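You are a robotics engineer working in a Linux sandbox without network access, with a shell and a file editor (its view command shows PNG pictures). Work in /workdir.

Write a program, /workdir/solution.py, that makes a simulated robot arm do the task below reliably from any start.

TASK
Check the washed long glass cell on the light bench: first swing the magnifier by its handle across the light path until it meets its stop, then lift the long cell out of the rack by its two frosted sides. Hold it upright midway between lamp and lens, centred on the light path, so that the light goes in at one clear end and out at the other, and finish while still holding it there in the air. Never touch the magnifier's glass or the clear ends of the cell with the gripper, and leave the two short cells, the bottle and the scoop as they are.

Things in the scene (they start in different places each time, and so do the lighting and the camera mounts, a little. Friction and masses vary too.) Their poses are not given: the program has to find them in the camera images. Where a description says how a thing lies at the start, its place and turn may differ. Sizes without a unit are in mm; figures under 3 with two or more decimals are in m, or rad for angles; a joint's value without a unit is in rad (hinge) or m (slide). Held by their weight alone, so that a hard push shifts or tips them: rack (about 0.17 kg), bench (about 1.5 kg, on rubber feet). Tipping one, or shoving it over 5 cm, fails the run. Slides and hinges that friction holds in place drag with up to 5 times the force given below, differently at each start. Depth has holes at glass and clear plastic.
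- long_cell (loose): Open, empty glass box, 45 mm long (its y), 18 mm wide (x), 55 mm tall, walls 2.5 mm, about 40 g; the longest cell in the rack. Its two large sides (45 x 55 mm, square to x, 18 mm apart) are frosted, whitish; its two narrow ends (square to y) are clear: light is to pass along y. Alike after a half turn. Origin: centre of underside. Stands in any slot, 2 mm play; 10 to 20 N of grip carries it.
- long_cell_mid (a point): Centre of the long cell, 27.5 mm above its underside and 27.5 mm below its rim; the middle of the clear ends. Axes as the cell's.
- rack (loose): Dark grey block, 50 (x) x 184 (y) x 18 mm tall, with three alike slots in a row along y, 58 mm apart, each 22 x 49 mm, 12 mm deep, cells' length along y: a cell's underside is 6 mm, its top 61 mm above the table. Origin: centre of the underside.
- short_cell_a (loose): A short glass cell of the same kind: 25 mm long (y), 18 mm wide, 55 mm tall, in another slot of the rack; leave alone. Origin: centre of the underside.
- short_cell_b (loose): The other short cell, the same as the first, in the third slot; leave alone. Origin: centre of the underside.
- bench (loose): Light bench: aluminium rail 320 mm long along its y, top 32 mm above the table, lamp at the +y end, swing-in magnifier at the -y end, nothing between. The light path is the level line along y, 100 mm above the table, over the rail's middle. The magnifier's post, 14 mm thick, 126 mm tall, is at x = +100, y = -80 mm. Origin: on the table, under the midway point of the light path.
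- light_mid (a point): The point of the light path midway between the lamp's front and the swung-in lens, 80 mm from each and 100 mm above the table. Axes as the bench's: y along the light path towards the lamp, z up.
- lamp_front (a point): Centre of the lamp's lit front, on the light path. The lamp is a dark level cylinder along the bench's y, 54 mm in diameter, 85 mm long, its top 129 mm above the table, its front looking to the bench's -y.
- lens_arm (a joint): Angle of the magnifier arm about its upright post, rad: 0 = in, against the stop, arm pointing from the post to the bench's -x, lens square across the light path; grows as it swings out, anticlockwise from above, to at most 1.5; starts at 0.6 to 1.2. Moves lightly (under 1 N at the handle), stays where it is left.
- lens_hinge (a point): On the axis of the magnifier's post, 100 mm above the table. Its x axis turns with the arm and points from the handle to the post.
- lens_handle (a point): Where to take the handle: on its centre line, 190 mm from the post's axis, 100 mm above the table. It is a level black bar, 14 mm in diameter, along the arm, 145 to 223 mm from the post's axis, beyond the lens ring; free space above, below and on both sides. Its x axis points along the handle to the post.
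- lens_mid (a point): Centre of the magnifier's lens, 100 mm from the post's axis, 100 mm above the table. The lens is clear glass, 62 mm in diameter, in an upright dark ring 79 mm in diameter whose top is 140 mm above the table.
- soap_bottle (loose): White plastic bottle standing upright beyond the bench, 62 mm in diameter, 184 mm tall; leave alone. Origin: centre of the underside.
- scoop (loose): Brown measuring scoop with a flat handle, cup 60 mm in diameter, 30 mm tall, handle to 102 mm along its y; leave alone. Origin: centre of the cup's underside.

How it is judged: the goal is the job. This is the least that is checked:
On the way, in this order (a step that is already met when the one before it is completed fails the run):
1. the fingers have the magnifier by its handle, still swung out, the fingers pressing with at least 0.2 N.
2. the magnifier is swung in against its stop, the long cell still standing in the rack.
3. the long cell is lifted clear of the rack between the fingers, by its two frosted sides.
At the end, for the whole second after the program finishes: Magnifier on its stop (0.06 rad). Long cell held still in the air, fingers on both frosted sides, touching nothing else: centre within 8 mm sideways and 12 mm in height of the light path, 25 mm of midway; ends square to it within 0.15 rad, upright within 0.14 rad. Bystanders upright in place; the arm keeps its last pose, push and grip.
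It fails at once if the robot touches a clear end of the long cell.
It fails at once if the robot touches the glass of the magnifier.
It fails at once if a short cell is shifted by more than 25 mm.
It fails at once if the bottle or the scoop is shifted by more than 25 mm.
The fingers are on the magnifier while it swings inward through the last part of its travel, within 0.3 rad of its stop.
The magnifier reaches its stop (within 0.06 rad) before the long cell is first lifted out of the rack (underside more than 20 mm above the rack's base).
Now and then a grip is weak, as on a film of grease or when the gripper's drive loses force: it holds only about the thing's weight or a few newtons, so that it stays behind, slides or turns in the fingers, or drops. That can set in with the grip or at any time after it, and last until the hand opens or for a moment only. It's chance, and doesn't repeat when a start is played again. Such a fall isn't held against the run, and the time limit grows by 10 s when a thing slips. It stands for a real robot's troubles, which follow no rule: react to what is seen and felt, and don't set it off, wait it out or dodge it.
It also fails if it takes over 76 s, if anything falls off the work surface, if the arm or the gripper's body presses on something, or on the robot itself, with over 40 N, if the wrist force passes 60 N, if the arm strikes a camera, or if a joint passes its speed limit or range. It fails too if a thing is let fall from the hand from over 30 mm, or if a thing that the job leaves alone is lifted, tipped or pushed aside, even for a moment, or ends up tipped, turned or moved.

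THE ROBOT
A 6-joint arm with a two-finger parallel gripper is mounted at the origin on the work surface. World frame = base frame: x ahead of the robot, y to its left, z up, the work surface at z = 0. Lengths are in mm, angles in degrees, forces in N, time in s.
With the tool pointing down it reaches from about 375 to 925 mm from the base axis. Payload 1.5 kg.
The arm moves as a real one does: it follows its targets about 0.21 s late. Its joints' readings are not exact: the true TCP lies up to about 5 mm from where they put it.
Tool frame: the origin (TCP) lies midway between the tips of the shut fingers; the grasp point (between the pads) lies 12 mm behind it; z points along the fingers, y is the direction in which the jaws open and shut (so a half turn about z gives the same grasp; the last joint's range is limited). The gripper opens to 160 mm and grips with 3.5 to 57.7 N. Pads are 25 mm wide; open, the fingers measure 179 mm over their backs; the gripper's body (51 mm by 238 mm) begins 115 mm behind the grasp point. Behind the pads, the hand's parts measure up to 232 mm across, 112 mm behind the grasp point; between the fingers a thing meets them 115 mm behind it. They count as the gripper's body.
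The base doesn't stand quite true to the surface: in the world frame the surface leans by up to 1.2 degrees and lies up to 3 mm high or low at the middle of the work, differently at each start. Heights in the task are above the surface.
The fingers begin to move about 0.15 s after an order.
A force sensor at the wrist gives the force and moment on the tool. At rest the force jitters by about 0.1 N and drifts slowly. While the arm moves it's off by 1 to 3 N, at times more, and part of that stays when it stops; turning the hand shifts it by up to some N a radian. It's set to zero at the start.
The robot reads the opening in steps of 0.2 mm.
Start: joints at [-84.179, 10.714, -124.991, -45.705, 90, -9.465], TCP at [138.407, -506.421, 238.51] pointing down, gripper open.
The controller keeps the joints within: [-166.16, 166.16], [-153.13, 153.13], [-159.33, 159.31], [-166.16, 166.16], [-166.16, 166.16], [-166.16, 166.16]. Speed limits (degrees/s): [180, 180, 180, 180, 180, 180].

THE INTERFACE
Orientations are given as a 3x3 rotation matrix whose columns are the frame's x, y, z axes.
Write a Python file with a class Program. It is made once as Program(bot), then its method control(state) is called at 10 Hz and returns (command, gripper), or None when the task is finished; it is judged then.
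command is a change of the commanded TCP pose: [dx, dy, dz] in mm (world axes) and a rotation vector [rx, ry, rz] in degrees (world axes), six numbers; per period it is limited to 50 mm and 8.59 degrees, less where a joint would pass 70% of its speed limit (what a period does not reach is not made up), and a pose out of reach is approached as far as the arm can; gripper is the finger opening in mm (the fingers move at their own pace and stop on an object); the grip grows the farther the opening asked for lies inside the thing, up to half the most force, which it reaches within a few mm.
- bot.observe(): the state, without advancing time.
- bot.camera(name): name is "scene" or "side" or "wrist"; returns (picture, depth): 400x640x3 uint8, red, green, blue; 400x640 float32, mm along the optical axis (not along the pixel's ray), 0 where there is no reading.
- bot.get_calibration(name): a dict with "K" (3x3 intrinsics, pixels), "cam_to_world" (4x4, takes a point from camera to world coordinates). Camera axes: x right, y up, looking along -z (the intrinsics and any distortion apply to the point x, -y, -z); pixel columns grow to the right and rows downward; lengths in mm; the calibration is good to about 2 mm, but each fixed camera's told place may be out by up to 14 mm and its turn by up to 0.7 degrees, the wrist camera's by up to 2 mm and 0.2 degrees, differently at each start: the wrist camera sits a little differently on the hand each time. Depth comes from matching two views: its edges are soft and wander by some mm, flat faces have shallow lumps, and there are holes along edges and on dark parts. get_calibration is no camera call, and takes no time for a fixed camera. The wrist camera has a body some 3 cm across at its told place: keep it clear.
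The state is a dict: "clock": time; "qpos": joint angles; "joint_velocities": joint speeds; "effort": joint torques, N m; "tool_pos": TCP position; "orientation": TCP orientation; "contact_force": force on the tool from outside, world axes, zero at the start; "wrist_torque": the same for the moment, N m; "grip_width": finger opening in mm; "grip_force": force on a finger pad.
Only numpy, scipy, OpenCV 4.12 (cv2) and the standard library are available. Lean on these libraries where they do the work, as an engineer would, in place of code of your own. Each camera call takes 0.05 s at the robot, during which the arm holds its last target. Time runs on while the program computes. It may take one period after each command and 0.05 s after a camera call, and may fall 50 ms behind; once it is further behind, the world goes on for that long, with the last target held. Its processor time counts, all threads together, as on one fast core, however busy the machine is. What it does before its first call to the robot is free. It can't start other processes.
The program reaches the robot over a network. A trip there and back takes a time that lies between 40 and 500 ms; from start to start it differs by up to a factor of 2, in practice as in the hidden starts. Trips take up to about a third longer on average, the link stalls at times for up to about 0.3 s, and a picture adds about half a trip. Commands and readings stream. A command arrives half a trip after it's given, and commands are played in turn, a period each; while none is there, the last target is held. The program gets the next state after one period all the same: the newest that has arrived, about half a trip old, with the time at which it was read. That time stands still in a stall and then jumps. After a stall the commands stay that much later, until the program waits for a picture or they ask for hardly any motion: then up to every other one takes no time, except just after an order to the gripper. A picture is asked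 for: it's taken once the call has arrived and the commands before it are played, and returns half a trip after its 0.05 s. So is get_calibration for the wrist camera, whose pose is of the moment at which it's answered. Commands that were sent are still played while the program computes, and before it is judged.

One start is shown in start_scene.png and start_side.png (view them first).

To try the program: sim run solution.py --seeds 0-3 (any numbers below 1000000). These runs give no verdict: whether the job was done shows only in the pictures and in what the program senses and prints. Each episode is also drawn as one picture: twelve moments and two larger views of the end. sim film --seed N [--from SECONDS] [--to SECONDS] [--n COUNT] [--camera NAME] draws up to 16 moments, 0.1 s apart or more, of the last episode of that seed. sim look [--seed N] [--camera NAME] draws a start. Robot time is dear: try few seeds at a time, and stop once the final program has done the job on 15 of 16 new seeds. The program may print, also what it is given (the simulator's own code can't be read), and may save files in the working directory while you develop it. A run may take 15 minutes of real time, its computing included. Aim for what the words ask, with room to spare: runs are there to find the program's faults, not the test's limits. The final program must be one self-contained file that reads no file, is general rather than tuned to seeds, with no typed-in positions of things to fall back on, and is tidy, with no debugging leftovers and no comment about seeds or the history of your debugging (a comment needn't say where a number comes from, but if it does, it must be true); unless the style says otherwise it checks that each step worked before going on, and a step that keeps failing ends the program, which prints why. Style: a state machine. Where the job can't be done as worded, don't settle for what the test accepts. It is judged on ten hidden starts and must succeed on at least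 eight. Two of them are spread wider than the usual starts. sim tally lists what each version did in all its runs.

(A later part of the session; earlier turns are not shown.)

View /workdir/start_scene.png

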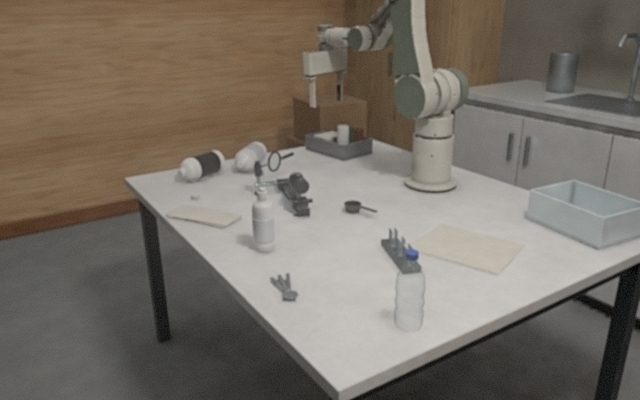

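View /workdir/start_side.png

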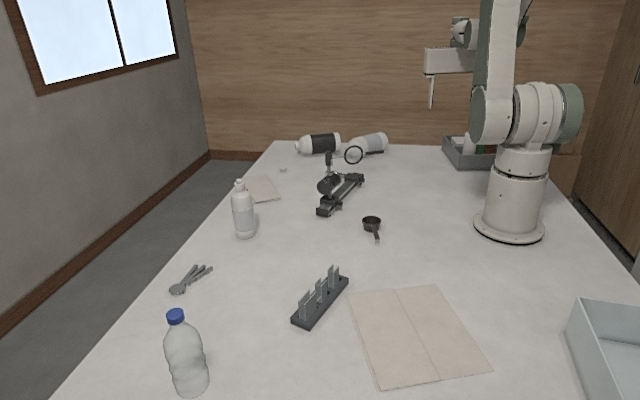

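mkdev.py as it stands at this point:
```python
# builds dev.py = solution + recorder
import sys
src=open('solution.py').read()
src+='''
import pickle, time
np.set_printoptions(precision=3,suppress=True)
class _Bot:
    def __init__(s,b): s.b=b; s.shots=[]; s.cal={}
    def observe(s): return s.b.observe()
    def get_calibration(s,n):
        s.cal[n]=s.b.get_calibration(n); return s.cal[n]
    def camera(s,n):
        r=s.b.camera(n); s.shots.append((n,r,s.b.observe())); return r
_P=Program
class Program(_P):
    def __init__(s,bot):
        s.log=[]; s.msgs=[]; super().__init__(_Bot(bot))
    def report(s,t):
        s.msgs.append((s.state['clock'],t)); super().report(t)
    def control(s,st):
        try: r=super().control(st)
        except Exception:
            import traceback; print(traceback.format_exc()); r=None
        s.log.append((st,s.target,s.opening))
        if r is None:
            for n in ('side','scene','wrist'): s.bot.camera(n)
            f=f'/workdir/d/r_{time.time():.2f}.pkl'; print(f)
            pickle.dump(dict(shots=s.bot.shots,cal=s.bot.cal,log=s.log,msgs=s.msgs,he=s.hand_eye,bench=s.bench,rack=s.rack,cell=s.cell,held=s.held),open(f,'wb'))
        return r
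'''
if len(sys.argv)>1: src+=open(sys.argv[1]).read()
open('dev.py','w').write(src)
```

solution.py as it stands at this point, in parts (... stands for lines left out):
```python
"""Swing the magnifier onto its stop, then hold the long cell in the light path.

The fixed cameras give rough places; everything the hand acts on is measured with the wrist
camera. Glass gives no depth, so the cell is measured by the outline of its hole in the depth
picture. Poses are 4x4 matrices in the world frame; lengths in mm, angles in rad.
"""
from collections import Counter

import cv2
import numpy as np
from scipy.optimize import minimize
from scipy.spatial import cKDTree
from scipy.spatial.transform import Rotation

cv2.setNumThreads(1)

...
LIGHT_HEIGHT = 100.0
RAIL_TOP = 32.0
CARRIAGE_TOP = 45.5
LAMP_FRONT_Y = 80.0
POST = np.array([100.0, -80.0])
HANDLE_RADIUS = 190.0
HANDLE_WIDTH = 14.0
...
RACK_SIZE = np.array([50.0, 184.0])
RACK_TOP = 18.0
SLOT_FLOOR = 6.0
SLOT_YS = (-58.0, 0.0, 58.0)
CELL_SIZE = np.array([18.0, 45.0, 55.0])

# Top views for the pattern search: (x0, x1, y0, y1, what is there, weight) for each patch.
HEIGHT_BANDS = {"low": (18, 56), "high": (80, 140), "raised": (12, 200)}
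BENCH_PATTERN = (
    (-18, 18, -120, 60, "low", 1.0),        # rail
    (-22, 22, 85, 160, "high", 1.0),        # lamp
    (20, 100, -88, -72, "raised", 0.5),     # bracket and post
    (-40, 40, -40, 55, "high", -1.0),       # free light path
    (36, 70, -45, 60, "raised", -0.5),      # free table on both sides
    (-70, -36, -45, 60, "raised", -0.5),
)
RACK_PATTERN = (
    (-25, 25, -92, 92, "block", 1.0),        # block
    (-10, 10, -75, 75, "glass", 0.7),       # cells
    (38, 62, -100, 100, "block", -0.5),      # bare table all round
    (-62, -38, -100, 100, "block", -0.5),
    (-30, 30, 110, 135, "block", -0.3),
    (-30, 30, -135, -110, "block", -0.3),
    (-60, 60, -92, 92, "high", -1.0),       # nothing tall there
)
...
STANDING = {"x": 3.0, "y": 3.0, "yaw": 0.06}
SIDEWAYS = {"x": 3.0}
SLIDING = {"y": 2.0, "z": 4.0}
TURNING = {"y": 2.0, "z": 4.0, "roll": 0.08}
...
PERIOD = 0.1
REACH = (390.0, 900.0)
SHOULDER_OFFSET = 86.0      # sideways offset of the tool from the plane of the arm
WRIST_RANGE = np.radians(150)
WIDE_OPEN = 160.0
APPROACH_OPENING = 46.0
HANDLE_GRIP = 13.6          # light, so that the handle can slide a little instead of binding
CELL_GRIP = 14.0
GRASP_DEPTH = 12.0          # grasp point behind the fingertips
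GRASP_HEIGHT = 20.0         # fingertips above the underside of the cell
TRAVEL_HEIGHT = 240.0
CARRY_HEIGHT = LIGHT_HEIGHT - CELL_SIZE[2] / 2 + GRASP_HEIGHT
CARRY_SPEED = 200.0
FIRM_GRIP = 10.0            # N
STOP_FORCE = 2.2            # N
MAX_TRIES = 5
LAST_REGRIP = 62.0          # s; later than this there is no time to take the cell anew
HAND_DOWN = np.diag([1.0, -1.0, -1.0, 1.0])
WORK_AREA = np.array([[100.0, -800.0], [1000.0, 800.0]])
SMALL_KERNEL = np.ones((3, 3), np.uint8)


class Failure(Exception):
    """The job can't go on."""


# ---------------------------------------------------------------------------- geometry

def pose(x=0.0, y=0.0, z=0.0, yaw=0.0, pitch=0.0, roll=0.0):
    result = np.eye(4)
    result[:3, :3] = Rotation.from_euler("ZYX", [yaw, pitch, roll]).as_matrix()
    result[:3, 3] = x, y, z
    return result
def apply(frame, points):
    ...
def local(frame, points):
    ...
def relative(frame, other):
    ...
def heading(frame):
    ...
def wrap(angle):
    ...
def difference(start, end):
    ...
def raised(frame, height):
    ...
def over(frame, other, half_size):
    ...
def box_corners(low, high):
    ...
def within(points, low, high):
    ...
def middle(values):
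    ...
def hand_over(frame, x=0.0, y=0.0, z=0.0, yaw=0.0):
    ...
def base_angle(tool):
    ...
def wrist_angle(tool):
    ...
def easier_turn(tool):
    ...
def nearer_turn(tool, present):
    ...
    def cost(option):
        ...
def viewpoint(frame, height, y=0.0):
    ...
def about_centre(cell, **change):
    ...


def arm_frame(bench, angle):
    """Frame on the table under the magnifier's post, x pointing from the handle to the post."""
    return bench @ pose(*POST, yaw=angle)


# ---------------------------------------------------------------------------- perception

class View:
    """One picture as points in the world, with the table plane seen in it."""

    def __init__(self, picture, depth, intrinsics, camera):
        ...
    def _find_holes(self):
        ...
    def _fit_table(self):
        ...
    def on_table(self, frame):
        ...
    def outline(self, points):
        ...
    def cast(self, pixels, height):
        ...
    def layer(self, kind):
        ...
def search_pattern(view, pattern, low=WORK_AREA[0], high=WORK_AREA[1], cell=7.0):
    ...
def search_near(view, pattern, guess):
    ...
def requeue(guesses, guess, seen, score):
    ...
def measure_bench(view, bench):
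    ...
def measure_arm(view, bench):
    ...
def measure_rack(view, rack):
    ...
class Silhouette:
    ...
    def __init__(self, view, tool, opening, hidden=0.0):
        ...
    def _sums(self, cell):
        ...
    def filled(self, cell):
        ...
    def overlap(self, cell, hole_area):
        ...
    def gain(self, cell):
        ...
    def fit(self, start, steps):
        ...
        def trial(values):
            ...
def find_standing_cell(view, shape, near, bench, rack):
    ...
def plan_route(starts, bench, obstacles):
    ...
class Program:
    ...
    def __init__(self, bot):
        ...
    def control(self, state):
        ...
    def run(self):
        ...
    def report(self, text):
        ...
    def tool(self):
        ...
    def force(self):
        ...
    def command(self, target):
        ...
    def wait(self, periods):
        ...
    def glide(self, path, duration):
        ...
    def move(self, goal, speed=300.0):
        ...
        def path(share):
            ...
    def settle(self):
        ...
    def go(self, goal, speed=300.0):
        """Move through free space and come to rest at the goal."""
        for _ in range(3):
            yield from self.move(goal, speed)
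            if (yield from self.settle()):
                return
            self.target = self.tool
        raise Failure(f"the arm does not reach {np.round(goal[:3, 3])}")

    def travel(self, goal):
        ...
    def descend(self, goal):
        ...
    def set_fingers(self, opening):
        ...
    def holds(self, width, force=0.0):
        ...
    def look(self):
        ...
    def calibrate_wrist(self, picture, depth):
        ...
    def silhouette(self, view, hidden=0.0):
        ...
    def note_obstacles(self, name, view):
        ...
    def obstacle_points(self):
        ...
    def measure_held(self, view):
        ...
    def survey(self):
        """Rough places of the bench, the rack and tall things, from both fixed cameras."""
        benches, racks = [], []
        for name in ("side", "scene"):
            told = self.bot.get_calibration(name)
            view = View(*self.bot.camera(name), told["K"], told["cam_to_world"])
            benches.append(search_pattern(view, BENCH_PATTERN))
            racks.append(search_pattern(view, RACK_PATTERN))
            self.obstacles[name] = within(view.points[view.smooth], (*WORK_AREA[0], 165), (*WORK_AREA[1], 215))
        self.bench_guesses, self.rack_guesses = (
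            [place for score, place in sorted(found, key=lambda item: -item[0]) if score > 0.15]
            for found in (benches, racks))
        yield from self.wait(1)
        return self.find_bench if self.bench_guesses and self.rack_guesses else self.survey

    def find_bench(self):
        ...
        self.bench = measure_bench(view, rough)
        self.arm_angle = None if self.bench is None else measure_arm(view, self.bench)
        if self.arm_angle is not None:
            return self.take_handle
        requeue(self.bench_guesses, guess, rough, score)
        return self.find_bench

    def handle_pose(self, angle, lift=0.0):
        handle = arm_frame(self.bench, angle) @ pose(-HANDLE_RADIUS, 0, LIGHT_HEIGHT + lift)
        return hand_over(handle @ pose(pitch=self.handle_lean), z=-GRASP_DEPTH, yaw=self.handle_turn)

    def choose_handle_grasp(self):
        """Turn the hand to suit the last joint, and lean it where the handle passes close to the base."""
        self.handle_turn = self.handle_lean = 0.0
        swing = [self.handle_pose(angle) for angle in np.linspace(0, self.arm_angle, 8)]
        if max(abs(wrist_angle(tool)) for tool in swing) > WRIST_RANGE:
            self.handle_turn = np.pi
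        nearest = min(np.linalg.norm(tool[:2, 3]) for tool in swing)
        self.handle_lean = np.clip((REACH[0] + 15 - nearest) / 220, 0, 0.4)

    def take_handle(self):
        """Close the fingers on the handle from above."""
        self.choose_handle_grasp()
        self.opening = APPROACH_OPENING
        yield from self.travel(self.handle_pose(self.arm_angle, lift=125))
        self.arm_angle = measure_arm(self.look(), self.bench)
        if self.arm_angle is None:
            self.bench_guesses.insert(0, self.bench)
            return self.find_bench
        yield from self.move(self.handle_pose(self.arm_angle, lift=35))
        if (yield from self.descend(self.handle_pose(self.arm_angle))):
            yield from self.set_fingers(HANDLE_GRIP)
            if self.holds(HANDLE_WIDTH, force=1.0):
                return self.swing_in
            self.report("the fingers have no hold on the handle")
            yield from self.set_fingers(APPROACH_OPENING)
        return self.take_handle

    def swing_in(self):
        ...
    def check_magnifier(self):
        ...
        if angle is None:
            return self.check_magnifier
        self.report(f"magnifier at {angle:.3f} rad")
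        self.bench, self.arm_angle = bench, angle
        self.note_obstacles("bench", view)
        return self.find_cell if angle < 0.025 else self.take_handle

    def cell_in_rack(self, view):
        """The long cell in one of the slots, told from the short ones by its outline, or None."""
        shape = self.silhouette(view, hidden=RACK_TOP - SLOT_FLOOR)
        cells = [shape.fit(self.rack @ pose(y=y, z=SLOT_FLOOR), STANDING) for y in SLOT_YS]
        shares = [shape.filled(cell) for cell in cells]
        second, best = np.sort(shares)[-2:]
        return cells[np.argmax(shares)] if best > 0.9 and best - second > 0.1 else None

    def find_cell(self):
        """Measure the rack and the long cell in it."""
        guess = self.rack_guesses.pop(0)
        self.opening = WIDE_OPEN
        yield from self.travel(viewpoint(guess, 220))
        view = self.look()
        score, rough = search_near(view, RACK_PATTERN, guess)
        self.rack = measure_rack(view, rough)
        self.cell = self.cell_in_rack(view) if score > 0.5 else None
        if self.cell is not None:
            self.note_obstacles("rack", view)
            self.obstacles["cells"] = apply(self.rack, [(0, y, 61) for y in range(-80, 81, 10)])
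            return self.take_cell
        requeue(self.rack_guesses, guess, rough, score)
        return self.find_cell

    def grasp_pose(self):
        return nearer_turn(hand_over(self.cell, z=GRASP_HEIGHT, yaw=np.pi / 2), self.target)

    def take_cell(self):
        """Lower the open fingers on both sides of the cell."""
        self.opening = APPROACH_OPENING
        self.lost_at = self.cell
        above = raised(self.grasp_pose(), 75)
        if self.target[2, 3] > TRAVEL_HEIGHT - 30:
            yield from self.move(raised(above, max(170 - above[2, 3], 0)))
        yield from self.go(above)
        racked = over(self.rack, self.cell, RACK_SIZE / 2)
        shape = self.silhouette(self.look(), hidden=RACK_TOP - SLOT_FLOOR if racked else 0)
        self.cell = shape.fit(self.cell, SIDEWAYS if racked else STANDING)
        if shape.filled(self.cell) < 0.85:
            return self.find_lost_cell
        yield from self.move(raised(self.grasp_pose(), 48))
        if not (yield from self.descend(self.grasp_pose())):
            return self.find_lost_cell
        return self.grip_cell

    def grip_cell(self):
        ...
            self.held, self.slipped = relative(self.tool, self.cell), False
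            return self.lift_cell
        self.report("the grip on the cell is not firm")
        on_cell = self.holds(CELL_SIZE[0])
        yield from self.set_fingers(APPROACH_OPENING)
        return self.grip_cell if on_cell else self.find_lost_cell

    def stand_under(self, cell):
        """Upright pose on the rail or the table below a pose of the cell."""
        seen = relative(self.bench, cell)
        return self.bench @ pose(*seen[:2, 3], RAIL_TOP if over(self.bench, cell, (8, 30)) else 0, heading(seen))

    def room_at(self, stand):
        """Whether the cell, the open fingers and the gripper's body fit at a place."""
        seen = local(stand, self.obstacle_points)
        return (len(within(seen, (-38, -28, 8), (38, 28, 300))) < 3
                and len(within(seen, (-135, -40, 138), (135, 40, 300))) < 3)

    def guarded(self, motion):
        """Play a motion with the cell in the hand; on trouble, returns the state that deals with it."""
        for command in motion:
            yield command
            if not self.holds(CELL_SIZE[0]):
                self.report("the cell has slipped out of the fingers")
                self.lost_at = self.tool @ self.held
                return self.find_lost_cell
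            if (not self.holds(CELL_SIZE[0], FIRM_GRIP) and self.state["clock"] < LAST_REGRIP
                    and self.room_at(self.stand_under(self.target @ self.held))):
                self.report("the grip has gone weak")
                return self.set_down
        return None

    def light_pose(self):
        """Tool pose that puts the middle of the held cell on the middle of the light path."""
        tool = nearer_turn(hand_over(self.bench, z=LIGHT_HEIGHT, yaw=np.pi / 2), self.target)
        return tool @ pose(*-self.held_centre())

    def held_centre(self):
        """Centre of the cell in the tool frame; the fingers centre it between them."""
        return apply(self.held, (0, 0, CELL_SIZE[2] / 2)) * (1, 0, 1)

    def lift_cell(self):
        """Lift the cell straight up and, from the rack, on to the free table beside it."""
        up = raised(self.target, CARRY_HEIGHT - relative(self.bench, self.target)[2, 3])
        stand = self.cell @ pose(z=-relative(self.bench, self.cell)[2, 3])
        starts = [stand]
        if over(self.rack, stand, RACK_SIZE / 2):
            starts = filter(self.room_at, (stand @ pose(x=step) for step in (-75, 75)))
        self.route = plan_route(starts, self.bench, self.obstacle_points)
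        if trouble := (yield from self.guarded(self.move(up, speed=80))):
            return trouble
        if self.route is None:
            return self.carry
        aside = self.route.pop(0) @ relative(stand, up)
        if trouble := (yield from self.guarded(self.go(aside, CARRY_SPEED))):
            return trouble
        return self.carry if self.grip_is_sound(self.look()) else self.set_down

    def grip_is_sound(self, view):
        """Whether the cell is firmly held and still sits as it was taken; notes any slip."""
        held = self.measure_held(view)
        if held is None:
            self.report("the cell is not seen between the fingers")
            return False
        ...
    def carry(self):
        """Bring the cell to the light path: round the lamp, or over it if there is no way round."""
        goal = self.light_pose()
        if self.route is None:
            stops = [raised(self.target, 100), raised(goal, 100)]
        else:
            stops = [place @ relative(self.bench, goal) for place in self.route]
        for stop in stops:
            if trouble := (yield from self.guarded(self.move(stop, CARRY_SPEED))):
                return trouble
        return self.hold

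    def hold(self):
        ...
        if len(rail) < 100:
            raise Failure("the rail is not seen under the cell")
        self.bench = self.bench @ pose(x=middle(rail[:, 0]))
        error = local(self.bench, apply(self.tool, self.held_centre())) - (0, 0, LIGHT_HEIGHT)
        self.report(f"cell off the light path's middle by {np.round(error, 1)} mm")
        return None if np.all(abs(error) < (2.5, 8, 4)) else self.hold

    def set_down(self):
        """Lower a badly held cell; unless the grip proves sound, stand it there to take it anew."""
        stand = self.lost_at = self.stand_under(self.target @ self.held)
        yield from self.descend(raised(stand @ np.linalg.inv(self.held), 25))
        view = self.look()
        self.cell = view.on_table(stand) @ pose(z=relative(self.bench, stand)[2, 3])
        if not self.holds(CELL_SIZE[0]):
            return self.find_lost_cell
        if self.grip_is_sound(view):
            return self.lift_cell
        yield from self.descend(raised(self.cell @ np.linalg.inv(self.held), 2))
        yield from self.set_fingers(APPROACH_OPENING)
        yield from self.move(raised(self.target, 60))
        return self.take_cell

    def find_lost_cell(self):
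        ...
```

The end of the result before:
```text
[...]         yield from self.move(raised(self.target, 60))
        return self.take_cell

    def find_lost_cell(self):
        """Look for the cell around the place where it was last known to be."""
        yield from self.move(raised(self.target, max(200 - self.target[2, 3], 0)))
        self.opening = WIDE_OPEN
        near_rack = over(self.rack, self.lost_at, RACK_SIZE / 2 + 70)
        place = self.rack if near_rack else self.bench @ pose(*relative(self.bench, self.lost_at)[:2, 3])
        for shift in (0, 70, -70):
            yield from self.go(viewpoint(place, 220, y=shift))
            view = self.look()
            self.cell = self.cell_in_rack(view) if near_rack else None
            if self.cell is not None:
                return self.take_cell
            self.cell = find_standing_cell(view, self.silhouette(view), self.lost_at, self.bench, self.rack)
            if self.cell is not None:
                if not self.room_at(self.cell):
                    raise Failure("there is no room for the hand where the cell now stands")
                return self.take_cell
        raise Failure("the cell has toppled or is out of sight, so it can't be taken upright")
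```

```bash
cd /workdir; python3 - <<'E'
s=open('solution.py').read()
def rep(a,b):
    global s
    assert s.count(a)==1,a
    s=s.replace(a,b)
rep('''        raise Failure(f"the arm does not reach {np.round(goal[:3, 3])}")''','''        if np.linalg.norm(difference(self.tool, goal)[0]) > 3:
            raise Failure(f"the arm does not reach {np.round(goal[:3, 3])}")''')
a=s.index('    def guarded(');b=s.index('    def light_pose')
s=s[:a]+'''    def guarded(self, motion, lowering=False):
        """Play a motion with the cell in the hand; on trouble, returns the state that deals with it."""
        for command in motion:
            yield command
            if not self.holds(CELL_SIZE[0]):
                self.report("the cell has slipped out of the fingers")
                self.lost_at = self.tool @ self.held
                if lowering:
                    yield self.command(raised(self.target, 15))
                return self.find_lost_cell
            weak = not self.holds(CELL_SIZE[0], FIRM_GRIP)
            if (weak and not lowering and self.state["clock"] < LAST_REGRIP
                    and self.room_at(self.stand_under(self.target @ self.held))):
                self.report("the grip has gone weak")
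                return self.set_down
        return None

'''+s[b:]
rep('''        yield from self.descend(raised(stand @ np.linalg.inv(self.held), 25))
        view = self.look()
        self.cell = view.on_table(stand) @ pose(z=relative(self.bench, stand)[2, 3])
        if not self.holds(CELL_SIZE[0]):
            return self.find_lost_cell
        if self.grip_is_sound(view):
            return self.lift_cell
        yield from self.descend(raised(self.cell @ np.linalg.inv(self.held), 2))
''','''        if trouble := (yield from self.lower_cell(raised(stand, 25))):
            return trouble
        view = self.look()
        self.cell = view.on_table(stand) @ pose(z=relative(self.bench, stand)[2, 3])
        if self.grip_is_sound(view):
            return self.lift_cell
        if trouble := (yield from self.lower_cell(raised(self.cell, 2))):
            return trouble
''')
rep('''    def set_down(self):''','''    def lower_cell(self, cell):
        return (yield from self.guarded(self.descend(cell @ np.linalg.inv(self.held)), lowering=True))

    def set_down(self):''')
rep('''        return self.bench @ pose(*seen[:2, 3], RAIL_TOP if over(self.bench, cell, (8, 30)) else 0, heading(seen))''','''        support = RAIL_TOP if over(self.bench, cell, (8, 30)) else 0.0
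        return self.bench @ pose(*seen[:2, 3], support, heading(seen))''')
rep('''            self.obstacles[name] = within(view.points[view.smooth], (*WORK_AREA[0], 165), (*WORK_AREA[1], 215))''','''            low, high = np.c_[WORK_AREA, HEIGHT_BANDS["bottle"]]
            self.obstacles[name] = within(view.points[view.smooth], low, high)''')
rep('"raised": (12, 200)}','"raised": (12, 200), "bottle": (165, 215)}')
rep('''picture. Poses are 4x4 matrices in the world frame; lengths in mm, angles in rad.
''','''picture. Poses are 4x4 matrices in the world frame; lengths in mm, angles in rad.

States:   survey > find_bench > take_handle > swing_in > check_magnifier
          > find_cell > take_cell > grip_cell > lift_cell > carry > hold
Recovery: set_down (the grip is weak or the cell has slid), find_lost_cell (the cell is gone)
''')
# helpers of the states go in their own section, ahead of the states
import re
def cut(name):
    global s
    m=re.search(r'    def %s\(.*?(?=\n    def |\Z)'%name,s,re.S);s=s[:m.start()]+s[m.end()+1:];return m.group(0)+'\n'
handle=''.join(cut(n) for n in('handle_pose','choose_handle_grasp'))
cell=''.join(cut(n) for n in('cell_in_rack','grasp_pose','held_centre','light_pose','stand_under','room_at','grip_is_sound','guarded','lower_cell'))
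bar='    # ------------------------------------------------------------------------ '
rep(bar+'states\n\n',bar+'the handle\n\n'+handle+bar+'the cell\n\n'+cell+bar+'states\n\n')
open('solution.py','w').write(s)
E
awk 'length>112' solution.py; python3 -m pyflakes solution.py 2>&1 | head -3
mk(){ (echo "FLIP=$1;WHEN=$2"; cat inj2.py) > inj_.py; python3 mkdev.py inj_.py; cp dev.py $3; }
mk False "('carry',3)" f1.py; mk False "('hold',10)" f2.py
sim run f1.py --seeds 1; sim run f2.py --seeds 17
```

```text
seed 1: ran (36.38 s, 2.38 s of it while the program computed)
  peaks (forces smoothed over 0.04 s; joint_speed as a share of its limit): {'wrist_N': 6.26, 'joint_speed': 0.52}
  printed:
      0.0 s  survey
      1.7 s  find_bench
      6.2 s  take_handle
     10.9 s  swing_in
    handle grip 6.846068501472473 13.833
     15.5 s  force on the stop 5.2 N
     16.3 s  check_magnifier
     18.6 s  magnifier at 0.002 rad
     18.6 s  find_cell
     21.1 s  take_cell
     26.0 s  grip_cell
     26.8 s  lift_cell
     29.0 s  cell is 3.1 mm and 0.00 rad from its place in a grip of 29 N
     29.0 s  carry
    INJECT
     29.4 s  the grip has gone weak
     29.4 s  set_down
     30.8 s  cell is 3.1 mm and 0.00 rad from its place in a grip of 29 N
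     30.8 s  lift_cell
     30.9 s  the grip has gone weak
     30.9 s  set_down
     31.7 s  cell is 3.1 mm and 0.00 rad from its place in a grip of 29 N
     31.7 s  lift_cell
     31.9 s  the grip has gone weak
     31.9 s  set_down
     32.6 s  cell is 3.1 mm and 0.00 rad from its place in a grip of 29 N
     32.6 s  lift_cell
     32.8 s  the grip has gone weak
     32.8 s  set_down
     33.6 s  cell is 3.1 mm and 0.00 rad from its place in a grip of 29 N
     33.6 s  lift_cell
     33.8 s  the grip has gone weak
     33.8 s  set_down
     34.5 s  cell is 3.1 mm and 0.00 rad from its place in a grip of 29 N
     34.5 s  giving up: step 'lift_cell' keeps failing
    /workdir/d/r_1799224283.17.pkl
seed 1 drawn, picture: /workdir/pics/film_30_1.png
1 run
seed 17: ran (41.46 s, 2.45 s of it while the program computed)
  peaks (forces smoothed over 0.04 s; joint_speed as a share of its limit): {'wrist_N': 13.26, 'joint_speed': 0.55}
  printed:
      0.0 s  survey
      1.8 s  find_bench
      6.1 s  take_handle
     10.9 s  swing_in
    handle grip 7.226544097065926 13.833
     16.9 s  force on the stop 5.4 N
     17.7 s  check_magnifier
     20.1 s  magnifier at 0.003 rad
     20.1 s  find_cell
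     22.6 s  take_cell
     27.5 s  grip_cell
     28.3 s  lift_cell
     30.6 s  cell is 1.0 mm and 0.00 rad from its place in a grip of 29 N
     30.6 s  carry
     33.1 s  hold
    INJECT
     34.1 s  the grip has gone weak
     34.1 s  set_down
     35.1 s  cell is 1.0 mm and 0.00 rad from its place in a grip of 29 N
     35.1 s  lift_cell
     35.3 s  the grip has gone weak
     35.3 s  set_down
     36.2 s  cell is 1.0 mm and 0.00 rad from its place in a grip of 29 N
     36.2 s  lift_cell
     36.4 s  the grip has gone weak
     36.4 s  set_down
     37.2 s  cell is 1.0 mm and 0.00 rad from its place in a grip of 29 N
     37.2 s  lift_cell
     37.4 s  the grip has gone weak
     37.4 s  set_down
     38.3 s  cell is 1.0 mm and 0.00 rad from its place in a grip of 29 N
     38.3 s  lift_cell
     38.5 s  the grip has gone weak
     38.5 s  set_down
     39.4 s  cell is 1.0 mm and 0.00 rad from its place in a grip of 29 N
     39.4 s  giving up: step 'lift_cell' keeps failing
    /workdir/d/r_1799224311.37.pkl
seed 17 drawn, picture: /workdir/pics/film_31_17.png
1 run
```

```bash
cd /workdir; python3 - <<'E'
s=open('solution.py').read()
def rep(a,b):
    global s
    assert s.count(a)==1,a
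    s=s.replace(a,b)
rep('''        if self.grip_is_sound(view):
            return self.lift_cell''','''        if self.grip_is_sound(view) and self.tries["set_down"] == 1:
            return self.lift_cell''')
rep('''"""Lower a badly held cell; unless the grip proves sound, stand it there to take it anew."""''','''"""Stand a badly held cell down to take it anew; a grip that has come back is trusted once."""''')
open('solution.py','w').write(s)
E
mk(){ (echo "FLIP=$1;WHEN=$2"; cat inj2.py) > inj_.py; python3 mkdev.py inj_.py; cp dev.py $3; }
mk False "('carry',3)" f1.py; mk False "('hold',10)" f2.py
sim run f1.py --seeds 1 | tail -n +2 | grep -A40 -e peaks | awk '/peaks/||/INJECT/{p=/INJECT/;print;next} p'; sim run f2.py --seeds 17| awk '/peaks/||/INJECT/{p=/INJECT/;print;next} p'
```

```text
  peaks (forces smoothed over 0.04 s; joint_speed as a share of its limit): {'wrist_N': 6.42, 'joint_speed': 0.51}
    INJECT
     29.7 s  the grip has gone weak
     29.7 s  set_down
     31.1 s  cell is 3.1 mm and 0.00 rad from its place in a grip of 29 N
     31.1 s  lift_cell
     31.3 s  the grip has gone weak
     31.3 s  set_down
     32.0 s  cell is 3.1 mm and 0.00 rad from its place in a grip of 29 N
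     34.2 s  take_cell
     36.8 s  grip_cell
     37.5 s  lift_cell
     39.1 s  cell is 1.7 mm and 0.00 rad from its place in a grip of 29 N
     39.1 s  carry
     41.3 s  hold
     42.7 s  cell is 1.7 mm and 0.00 rad from its place in a grip of 29 N
     42.7 s  cell off the light path's middle by [-0.9 -0.1 -1.1] mm
     42.7 s  done: the long cell is held in the light path
    /workdir/d/r_1799224349.60.pkl
seed 1 drawn, picture: /workdir/pics/film_32_1.png
1 run
  peaks (forces smoothed over 0.04 s; joint_speed as a share of its limit): {'wrist_N': 11.7, 'joint_speed': 0.53}
    INJECT
     34.3 s  the grip has gone weak
     34.3 s  set_down
     35.3 s  cell is 0.9 mm and 0.00 rad from its place in a grip of 29 N
     35.3 s  lift_cell
     35.5 s  the grip has gone weak
     35.5 s  set_down
     36.4 s  cell is 1.0 mm and 0.00 rad from its place in a grip of 29 N
     38.7 s  take_cell
     41.4 s  grip_cell
     42.2 s  lift_cell
     43.5 s  cell is 1.3 mm and 0.00 rad from its place in a grip of 29 N
     43.5 s  carry
     43.5 s  hold
     44.2 s  cell is 1.3 mm and 0.00 rad from its place in a grip of 29 N
     44.2 s  cell off the light path's middle by [ 2.   0.4 -0.4] mm
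     44.2 s  done: the long cell is held in the light path
    /workdir/d/r_1799224378.56.pkl
seed 17 drawn, picture: /workdir/pics/film_33_17.png
1 run
```

```bash
cd /workdir; sim run solution.py --seeds 100-107 > o1.txt; grep -v -E 's  (survey|find_bench|swing_in|check_magnifier|find_cell|carry|lift_cell)$|printed|drawn' o1.txt
```

```text
seed 100: ran (36.37 s, 2.11 s of it while the program computed)
  peaks (forces smoothed over 0.04 s; joint_speed as a share of its limit): {'wrist_N': 11.35, 'joint_speed': 0.47}
      6.3 s  take_handle
     17.3 s  force on the stop 2.8 N
     20.6 s  magnifier at -0.005 rad
     22.8 s  take_cell
     28.1 s  grip_cell
     31.2 s  cell is 2.1 mm and 0.00 rad from its place in a grip of 29 N
     33.4 s  hold
     34.9 s  cell is 2.0 mm and 0.00 rad from its place in a grip of 29 N
     34.9 s  cell off the light path's middle by [-0.1  0.1 -1. ] mm
     34.9 s  done: the long cell is held in the light path
seed 101: ran (33.33 s, 2.09 s of it while the program computed)
  peaks (forces smoothed over 0.04 s; joint_speed as a share of its limit): {'wrist_N': 8.25, 'joint_speed': 0.49}
      6.0 s  take_handle
     15.1 s  force on the stop 4.9 N
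     18.2 s  magnifier at 0.001 rad
     20.4 s  take_cell
     25.3 s  grip_cell
     28.3 s  cell is 1.8 mm and 0.00 rad from its place in a grip of 29 N
     30.4 s  hold
     31.9 s  cell is 1.9 mm and 0.00 rad from its place in a grip of 29 N
     31.9 s  cell off the light path's middle by [0.2 0.1 0.1] mm
     31.9 s  done: the long cell is held in the light path
seed 102: ran (34.49 s, 2.23 s of it while the program computed)
  peaks (forces smoothed over 0.04 s; joint_speed as a share of its limit): {'wrist_N': 8.09, 'joint_speed': 0.49}
      5.9 s  take_handle
     15.5 s  force on the stop 5.0 N
     19.0 s  magnifier at 0.005 rad
     21.2 s  take_cell
     26.3 s  grip_cell
     29.4 s  cell is 0.5 mm and 0.00 rad from its place in a grip of 29 N
     31.7 s  hold
     33.1 s  cell is 0.6 mm and 0.00 rad from its place in a grip of 29 N
     33.1 s  cell off the light path's middle by [ 1.9  0.2 -0.9] mm
     33.1 s  done: the long cell is held in the light path
seed 103: ran (34.71 s, 2.13 s of it while the program computed)
  peaks (forces smoothed over 0.04 s; joint_speed as a share of its limit): {'wrist_N': 8.41, 'joint_speed': 0.44}
      5.9 s  take_handle
     15.8 s  force on the stop 3.3 N
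     18.9 s  magnifier at -0.001 rad
     21.4 s  take_cell
     26.5 s  grip_cell
     29.5 s  cell is 1.3 mm and 0.00 rad from its place in a grip of 29 N
     31.9 s  hold
     33.3 s  cell is 1.3 mm and 0.00 rad from its place in a grip of 29 N
     33.3 s  cell off the light path's middle by [-1.1 -0.  -0.6] mm
     33.3 s  done: the long cell is held in the light path
seed 104: ran (33.98 s, 2.08 s of it while the program computed)
  peaks (forces smoothed over 0.04 s; joint_speed as a share of its limit): {'wrist_N': 9.44, 'joint_speed': 0.52}
      6.5 s  take_handle
     16.1 s  force on the stop 4.9 N
     19.3 s  magnifier at -0.003 rad
     21.7 s  take_cell
     26.9 s  grip_cell
     30.0 s  cell is 2.5 mm and 0.00 rad from its place in a grip of 25 N
     31.1 s  hold
     32.5 s  cell is 2.5 mm and 0.00 rad from its place in a grip of 25 N
     32.5 s  cell off the light path's middle by [-0.4  0.3 -1. ] mm
     32.5 s  done: the long cell is held in the light path
seed 105: ran (35.13 s, 2.03 s of it while the program computed)
  peaks (forces smoothed over 0.04 s; joint_speed as a share of its limit): {'wrist_N': 11.7, 'joint_speed': 0.53}
      6.1 s  take_handle
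     16.1 s  force on the stop 5.1 N
     19.5 s  magnifier at -0.002 rad
     22.1 s  take_cell
     27.2 s  grip_cell
     30.3 s  cell is 0.4 mm and 0.00 rad from its place in a grip of 29 N
     32.3 s  hold
     33.7 s  cell is 0.4 mm and 0.00 rad from its place in a grip of 29 N
     33.7 s  cell off the light path's middle by [ 0.   0.1 -0.6] mm
     33.7 s  done: the long cell is held in the light path
seed 106: ran (33.79 s, 2.07 s of it while the program computed)
  peaks (forces smoothed over 0.04 s; joint_speed as a share of its limit): {'wrist_N': 7.59, 'joint_speed': 0.54}
      6.2 s  take_handle
     15.4 s  force on the stop 5.4 N
     18.6 s  magnifier at -0.001 rad
     21.1 s  take_cell
     26.0 s  grip_cell
     29.1 s  cell is 1.5 mm and 0.00 rad from its place in a grip of 29 N
     31.0 s  hold
     32.4 s  cell is 1.5 mm and 0.00 rad from its place in a grip of 29 N
     32.4 s  cell off the light path's middle by [ 0.9 -0.1 -0.6] mm
     32.4 s  done: the long cell is held in the light path
seed 107: ran (33.91 s, 2.03 s of it while the program computed)
  peaks (forces smoothed over 0.04 s; joint_speed as a share of its limit): {'wrist_N': 9.37, 'joint_speed': 0.52}
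      6.2 s  take_handle
     16.3 s  force on the stop 3.9 N
     19.5 s  magnifier at -0.000 rad
     21.6 s  take_cell
     26.6 s  grip_cell
     29.6 s  cell is 1.0 mm and 0.00 rad from its place in a grip of 29 N
     31.1 s  hold
     32.5 s  cell is 1.0 mm and 0.00 rad from its place in a grip of 29 N
     32.5 s  cell off the light path's middle by [-0.  -0.2 -0.1] mm
     32.5 s  done: the long cell is held in the light path
8 run
```

```bash
cd /workdir; sim run solution.py --seeds 108-115 > o2.txt; grep -v -E 's  (survey|find_bench|swing_in|check_magnifier|find_cell|carry|lift_cell)$|printed|drawn' o2.txt
python3 - <<'E'
import re,cv2,numpy as np
fs=re.findall(r'picture: (\S+)',open('o1.txt').read()+open('o2.txt').read())
T=[]
for f in fs:
    im=cv2.imread(f);w=im[675:,:600];s=im[675:,600:]
    t=np.hstack([cv2.resize(w[:,170:450],(187,300)),s[70:370,130:430]]);cv2.putText(t,f.split('_')[-1][:-4],(4,18),0,.6,(0,255,255),2);T.append(t)
cv2.imwrite('m.png',np.vstack([np.hstack(T[i:i+4]) for i in range(0,16,4)]))
E
```

View /workdir/m.png

```text
seed 108: ran (34.49 s, 2.12 s of it while the program computed)
  peaks (forces smoothed over 0.04 s; joint_speed as a share of its limit): {'wrist_N': 7.53, 'joint_speed': 0.54}
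      6.2 s  take_handle
     16.3 s  force on the stop 5.1 N
     19.7 s  magnifier at -0.000 rad
     21.9 s  take_cell
     27.0 s  grip_cell
     30.1 s  cell is 3.7 mm and 0.00 rad from its place in a grip of 29 N
     31.5 s  hold
     33.1 s  cell is 3.3 mm and 0.00 rad from its place in a grip of 29 N
     33.1 s  cell off the light path's middle by [-0.9  0.1  0.3] mm
     33.1 s  done: the long cell is held in the light path
seed 109: ran (34.58 s, 2.12 s of it while the program computed)
  peaks (forces smoothed over 0.04 s; joint_speed as a share of its limit): {'wrist_N': 11.2, 'joint_speed': 0.51}
      6.3 s  take_handle
     16.1 s  force on the stop 3.8 N
     19.7 s  magnifier at -0.001 rad
     22.2 s  take_cell
     26.6 s  grip_cell
     29.8 s  cell is 3.1 mm and 0.00 rad from its place in a grip of 29 N
     31.6 s  hold
     33.1 s  cell is 3.0 mm and 0.00 rad from its place in a grip of 29 N
     33.1 s  cell off the light path's middle by [ 1.1  0.4 -1.7] mm
     33.1 s  done: the long cell is held in the light path
seed 110: ran (35.77 s, 2.04 s of it while the program computed)
  peaks (forces smoothed over 0.04 s; joint_speed as a share of its limit): {'wrist_N': 8.56, 'joint_speed': 0.5}
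      5.8 s  take_handle
     15.9 s  force on the stop 4.3 N
     19.1 s  magnifier at 0.004 rad
     21.9 s  take_cell
     26.8 s  grip_cell
     30.0 s  cell is 2.9 mm and 0.00 rad from its place in a grip of 29 N
     33.0 s  hold
     34.3 s  cell is 2.5 mm and 0.00 rad from its place in a grip of 29 N
     34.3 s  cell off the light path's middle by [-0.1  0.2 -0.4] mm
     34.3 s  done: the long cell is held in the light path
seed 111: ran (34.75 s, 2.11 s of it while the program computed)
  peaks (forces smoothed over 0.04 s; joint_speed as a share of its limit): {'wrist_N': 7.49, 'joint_speed': 0.48}
      5.6 s  take_handle
     15.4 s  force on the stop 4.1 N
     18.6 s  magnifier at 0.001 rad
     21.3 s  take_cell
     26.4 s  grip_cell
     29.5 s  cell is 1.6 mm and 0.00 rad from its place in a grip of 29 N
     31.9 s  hold
     33.3 s  cell is 1.6 mm and 0.00 rad from its place in a grip of 29 N
     33.3 s  cell off the light path's middle by [ 0.4 -0.  -0.9] mm
     33.3 s  done: the long cell is held in the light path
seed 112: ran (33.7 s, 1.87 s of it while the program computed)
  peaks (forces smoothed over 0.04 s; joint_speed as a share of its limit): {'wrist_N': 10.66, 'joint_speed': 0.5}
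      5.8 s  take_handle
     14.9 s  force on the stop 4.9 N
     18.3 s  magnifier at -0.005 rad
     20.6 s  take_cell
     25.8 s  grip_cell
     28.8 s  cell is 1.1 mm and 0.00 rad from its place in a grip of 29 N
     30.8 s  hold
     32.3 s  cell is 1.1 mm and 0.00 rad from its place in a grip of 29 N
     32.3 s  cell off the light path's middle by [0.9 0.2 0.6] mm
     32.3 s  done: the long cell is held in the light path
seed 113: ran (38.46 s, 2.03 s of it while the program computed)
  peaks (forces smoothed over 0.04 s; joint_speed as a share of its limit): {'wrist_N': 9.07, 'joint_speed': 0.52}
      5.7 s  take_handle
     16.3 s  force on the stop 3.5 N
     19.9 s  magnifier at -0.001 rad
     22.9 s  take_cell
     28.0 s  grip_cell
     31.3 s  cell is 1.7 mm and 0.00 rad from its place in a grip of 29 N
     34.6 s  hold
     36.1 s  cell is 1.8 mm and 0.00 rad from its place in a grip of 29 N
     36.1 s  cell off the light path's middle by [ 2.7  0.4 -1.3] mm
     36.1 s  hold
     37.0 s  cell is 1.7 mm and 0.00 rad from its place in a grip of 29 N
     37.0 s  cell off the light path's middle by [-0.1 -0.  -0. ] mm
     37.0 s  done: the long cell is held in the light path
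seed 114: ran (34.75 s, 2.0 s of it while the program computed)
  peaks (forces smoothed over 0.04 s; joint_speed as a share of its limit): {'wrist_N': 11.15, 'joint_speed': 0.5}
      5.7 s  take_handle
     15.7 s  force on the stop 5.0 N
     18.8 s  magnifier at -0.006 rad
     21.4 s  take_cell
     26.5 s  grip_cell
     29.6 s  cell is 0.9 mm and 0.00 rad from its place in a grip of 29 N
     32.0 s  hold
     33.3 s  cell is 0.9 mm and 0.00 rad from its place in a grip of 29 N
     33.3 s  cell off the light path's middle by [-0.5 -0.  -0.7] mm
     33.3 s  done: the long cell is held in the light path
seed 115: ran (36.42 s, 2.08 s of it while the program computed)
  peaks (forces smoothed over 0.04 s; joint_speed as a share of its limit): {'wrist_N': 8.8, 'joint_speed': 0.49}
      6.1 s  take_handle
     16.9 s  force on the stop 3.7 N
     20.2 s  magnifier at 0.002 rad
     23.0 s  take_cell
     28.1 s  grip_cell
     31.1 s  cell is 1.4 mm and 0.00 rad from its place in a grip of 29 N
     33.6 s  hold
     35.0 s  cell is 0.7 mm and 0.00 rad from its place in a grip of 29 N
     35.0 s  cell off the light path's middle by [ 1.9  0.2 -1.1] mm
     35.0 s  done: the long cell is held in the light path
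8 run
```

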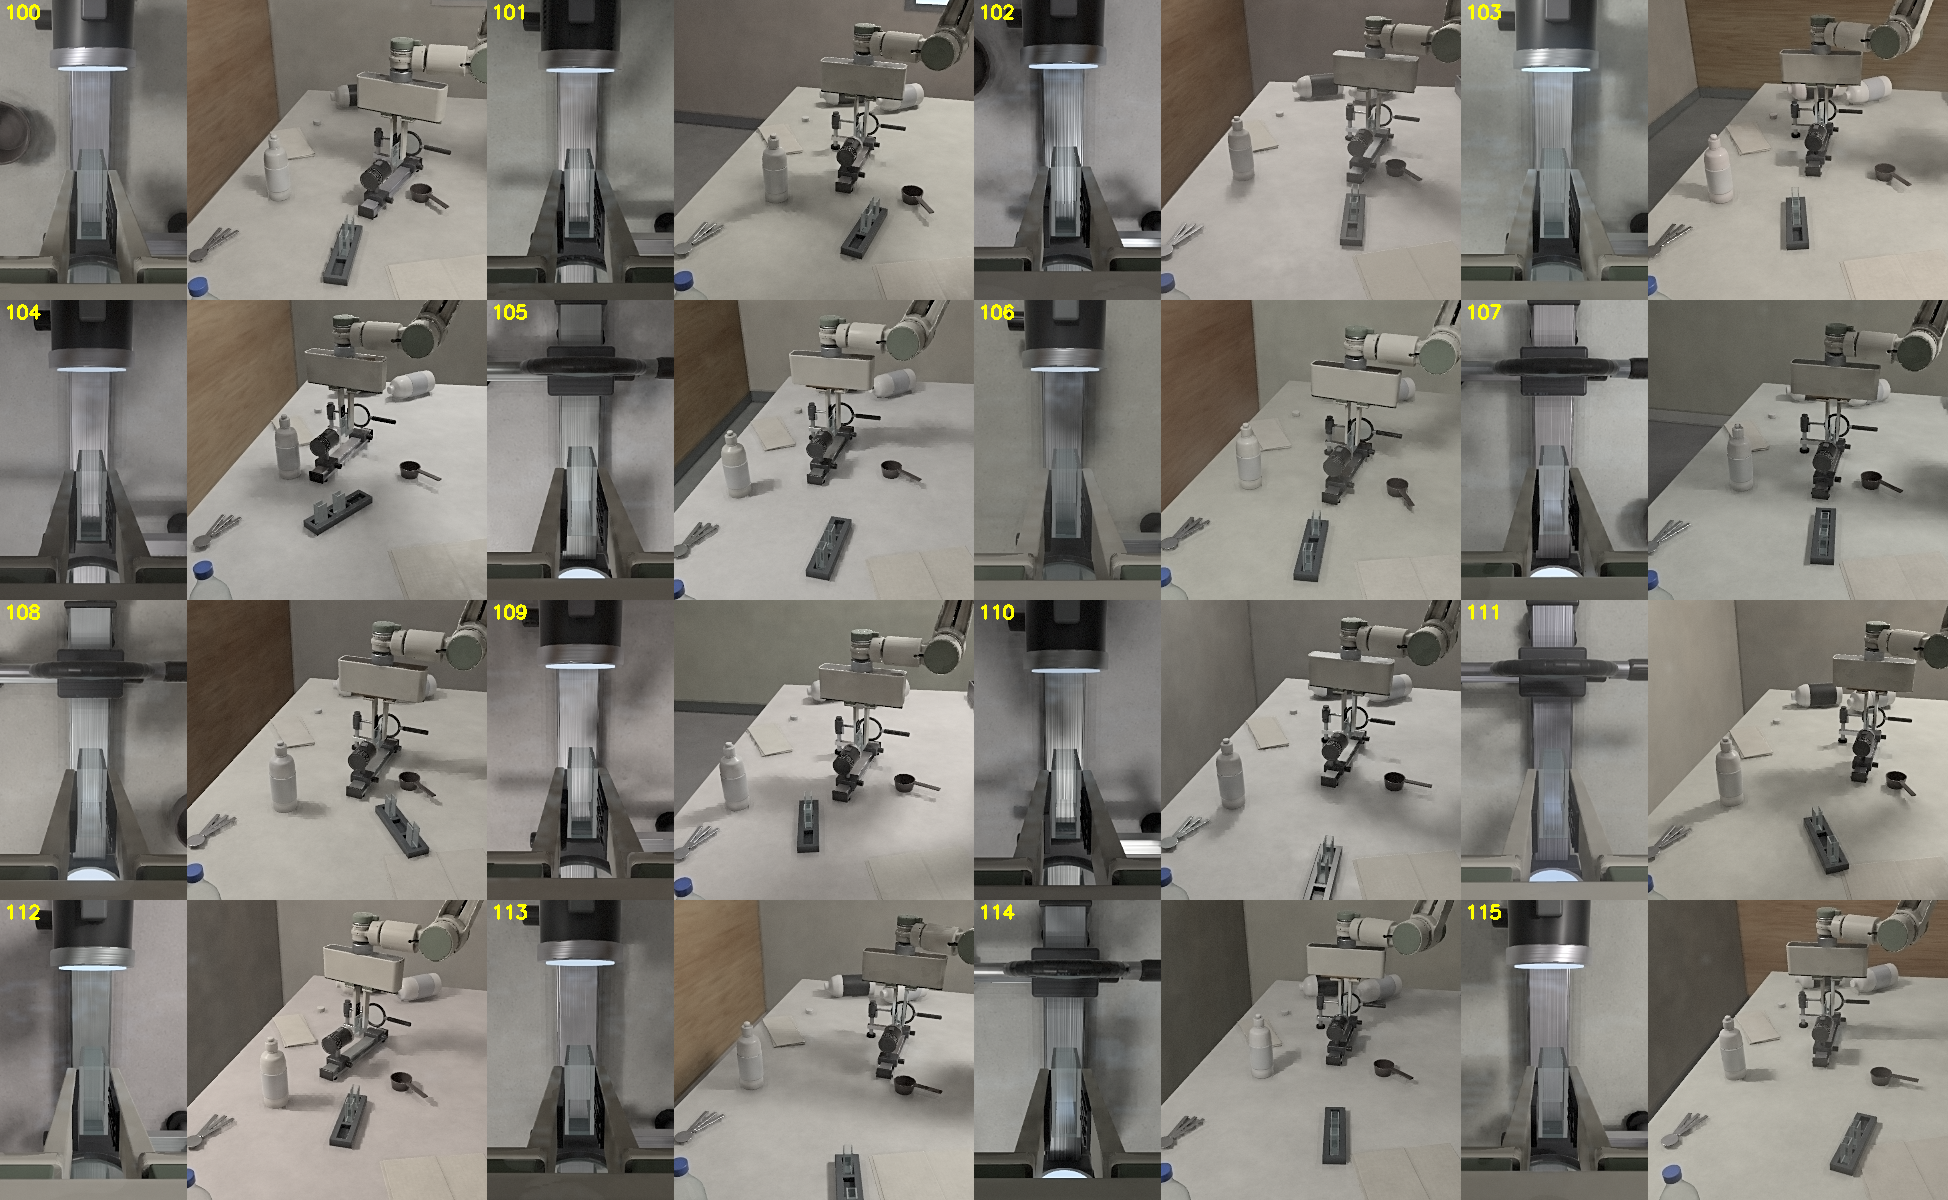

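```bash
cd /workdir; python3 - <<'E'
import re
s=open('solution.py').read()
names=set(re.findall(r'def (\w+)',s))|set(re.findall(r'^([A-Z_]+) =',s,re.M))
print('unused:',[n for n in names if len(re.findall(r'\b'+n+r'\b',s))<2], len(s.splitlines()),'lines')
print(re.findall(r'seed|pickle|open\(|debug',s))
E
sed -n 1,85p solution.py; sim tally; rm -f f?.py inj_.py dev.py
```

```text
unused: ['control'] 936 lines
[]
"""Swing the magnifier onto its stop, then hold the long cell in the light path.

The fixed cameras give rough places; everything the hand acts on is measured with the wrist
camera. Glass gives no depth, so the cell is measured by the outline of its hole in the depth
picture. Poses are 4x4 matrices in the world frame; lengths in mm, angles in rad.

States:   survey > find_bench > take_handle > swing_in > check_magnifier
          > find_cell > take_cell > grip_cell > lift_cell > carry > hold
Recovery: set_down (the grip is weak or the cell has slid), find_lost_cell (the cell is gone)
"""
from collections import Counter

import cv2
import numpy as np
from scipy.optimize import minimize
from scipy.spatial import cKDTree
from scipy.spatial.transform import Rotation

cv2.setNumThreads(1)

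# Bench, in its own frame.
LIGHT_HEIGHT = 100.0
RAIL_TOP = 32.0
CARRIAGE_TOP = 45.5
LAMP_FRONT_Y = 80.0
POST = np.array([100.0, -80.0])
HANDLE_RADIUS = 190.0
HANDLE_WIDTH = 14.0

# Rack and cells.
RACK_SIZE = np.array([50.0, 184.0])
RACK_TOP = 18.0
SLOT_FLOOR = 6.0
SLOT_YS = (-58.0, 0.0, 58.0)
CELL_SIZE = np.array([18.0, 45.0, 55.0])

# Top views for the pattern search: (x0, x1, y0, y1, what is there, weight) for each patch.
HEIGHT_BANDS = {"low": (18, 56), "high": (80, 140), "raised": (12, 200), "bottle": (165, 215)}
BENCH_PATTERN = (
    (-18, 18, -120, 60, "low", 1.0),        # rail
    (-22, 22, 85, 160, "high", 1.0),        # lamp
    (20, 100, -88, -72, "raised", 0.5),     # bracket and post
    (-40, 40, -40, 55, "high", -1.0),       # free light path
    (36, 70, -45, 60, "raised", -0.5),      # free table on both sides
    (-70, -36, -45, 60, "raised", -0.5),
)
RACK_PATTERN = (
    (-25, 25, -92, 92, "block", 1.0),        # block
    (-10, 10, -75, 75, "glass", 0.7),       # cells
    (38, 62, -100, 100, "block", -0.5),      # bare table all round
    (-62, -38, -100, 100, "block", -0.5),
    (-30, 30, 110, 135, "block", -0.3),
    (-30, 30, -135, -110, "block", -0.3),
    (-60, 60, -92, 92, "high", -1.0),       # nothing tall there
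)

# Free coordinates of the cell, with their scales, when its outline is fitted.
STANDING = {"x": 3.0, "y": 3.0, "yaw": 0.06}
SIDEWAYS = {"x": 3.0}
SLIDING = {"y": 2.0, "z": 4.0}
TURNING = {"y": 2.0, "z": 4.0, "roll": 0.08}

# Hand and motion.
PERIOD = 0.1
REACH = (390.0, 900.0)
SHOULDER_OFFSET = 86.0      # sideways offset of the tool from the plane of the arm
WRIST_RANGE = np.radians(150)
WIDE_OPEN = 160.0
APPROACH_OPENING = 46.0
HANDLE_GRIP = 13.6          # light, so that the handle can slide a little instead of binding
CELL_GRIP = 14.0
GRASP_DEPTH = 12.0          # grasp point behind the fingertips
GRASP_HEIGHT = 20.0         # fingertips above the underside of the cell
TRAVEL_HEIGHT = 240.0
CARRY_HEIGHT = LIGHT_HEIGHT - CELL_SIZE[2] / 2 + GRASP_HEIGHT
CARRY_SPEED = 200.0
FIRM_GRIP = 10.0            # N
STOP_FORCE = 2.2            # N
MAX_TRIES = 5
LAST_REGRIP = 62.0          # s; later than this there is no time to take the cell anew
HAND_DOWN = np.diag([1.0, -1.0, -1.0, 1.0])
WORK_AREA = np.array([[100.0, -800.0], [1000.0, 800.0]])
SMALL_KERNEL = np.ones((3, 3), np.uint8)


versions 1-4: 14 runs
version 5, f1.py: 1 runs, on seeds 7; peak wrist force 6 N, highest fall 0 mm, largest shift of a thing to be left alone 0 mm
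version 6, f2.py: 2 runs, on seeds 4-5; peak wrist force 9 N, highest fall 56 mm, largest shift of a thing to be left alone 27 mm
version 7, f3.py: 1 runs, on seeds 6; peak wrist force 8 N, highest fall 26 mm, largest shift of a thing to be left alone 0 mm
version 8, f4.py: 1 runs, on seeds 3; peak wrist force 5 N, highest fall 0 mm, largest shift of a thing to be left alone 0 mm
version 9, dev.py: 8 runs, on seeds 10-17; peak wrist force 16 N, highest fall 0 mm, largest shift of a thing to be left alone 0 mm
version 10, f1.py: 1 runs, on seeds 1; peak wrist force 30 N, highest fall 0 mm, largest shift of a thing to be left alone 0 mm
version 11, f2.py: 1 runs, on seeds 17; peak wrist force 16 N, highest fall 0 mm, largest shift of a thing to be left alone 0 mm
version 12, f1.py: 1 runs, on seeds 1; peak wrist force 6 N, highest fall 0 mm, largest shift of a thing to be left alone 0 mm
version 13, f2.py: 1 runs, on seeds 17; peak wrist force 13 N, highest fall 0 mm, largest shift of a thing to be left alone 0 mm
version 14, f1.py: 1 runs, on seeds 1; peak wrist force 6 N, highest fall 0 mm, largest shift of a thing to be left alone 0 mm
version 15, f2.py: 1 runs, on seeds 17; peak wrist force 12 N, highest fall 0 mm, largest shift of a thing to be left alone 0 mm
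version 16, solution.py as it stands: 16 runs, on seeds 100-115; peak wrist force 12 N, highest fall 0 mm, largest shift of a thing to be left alone 0 mm
```

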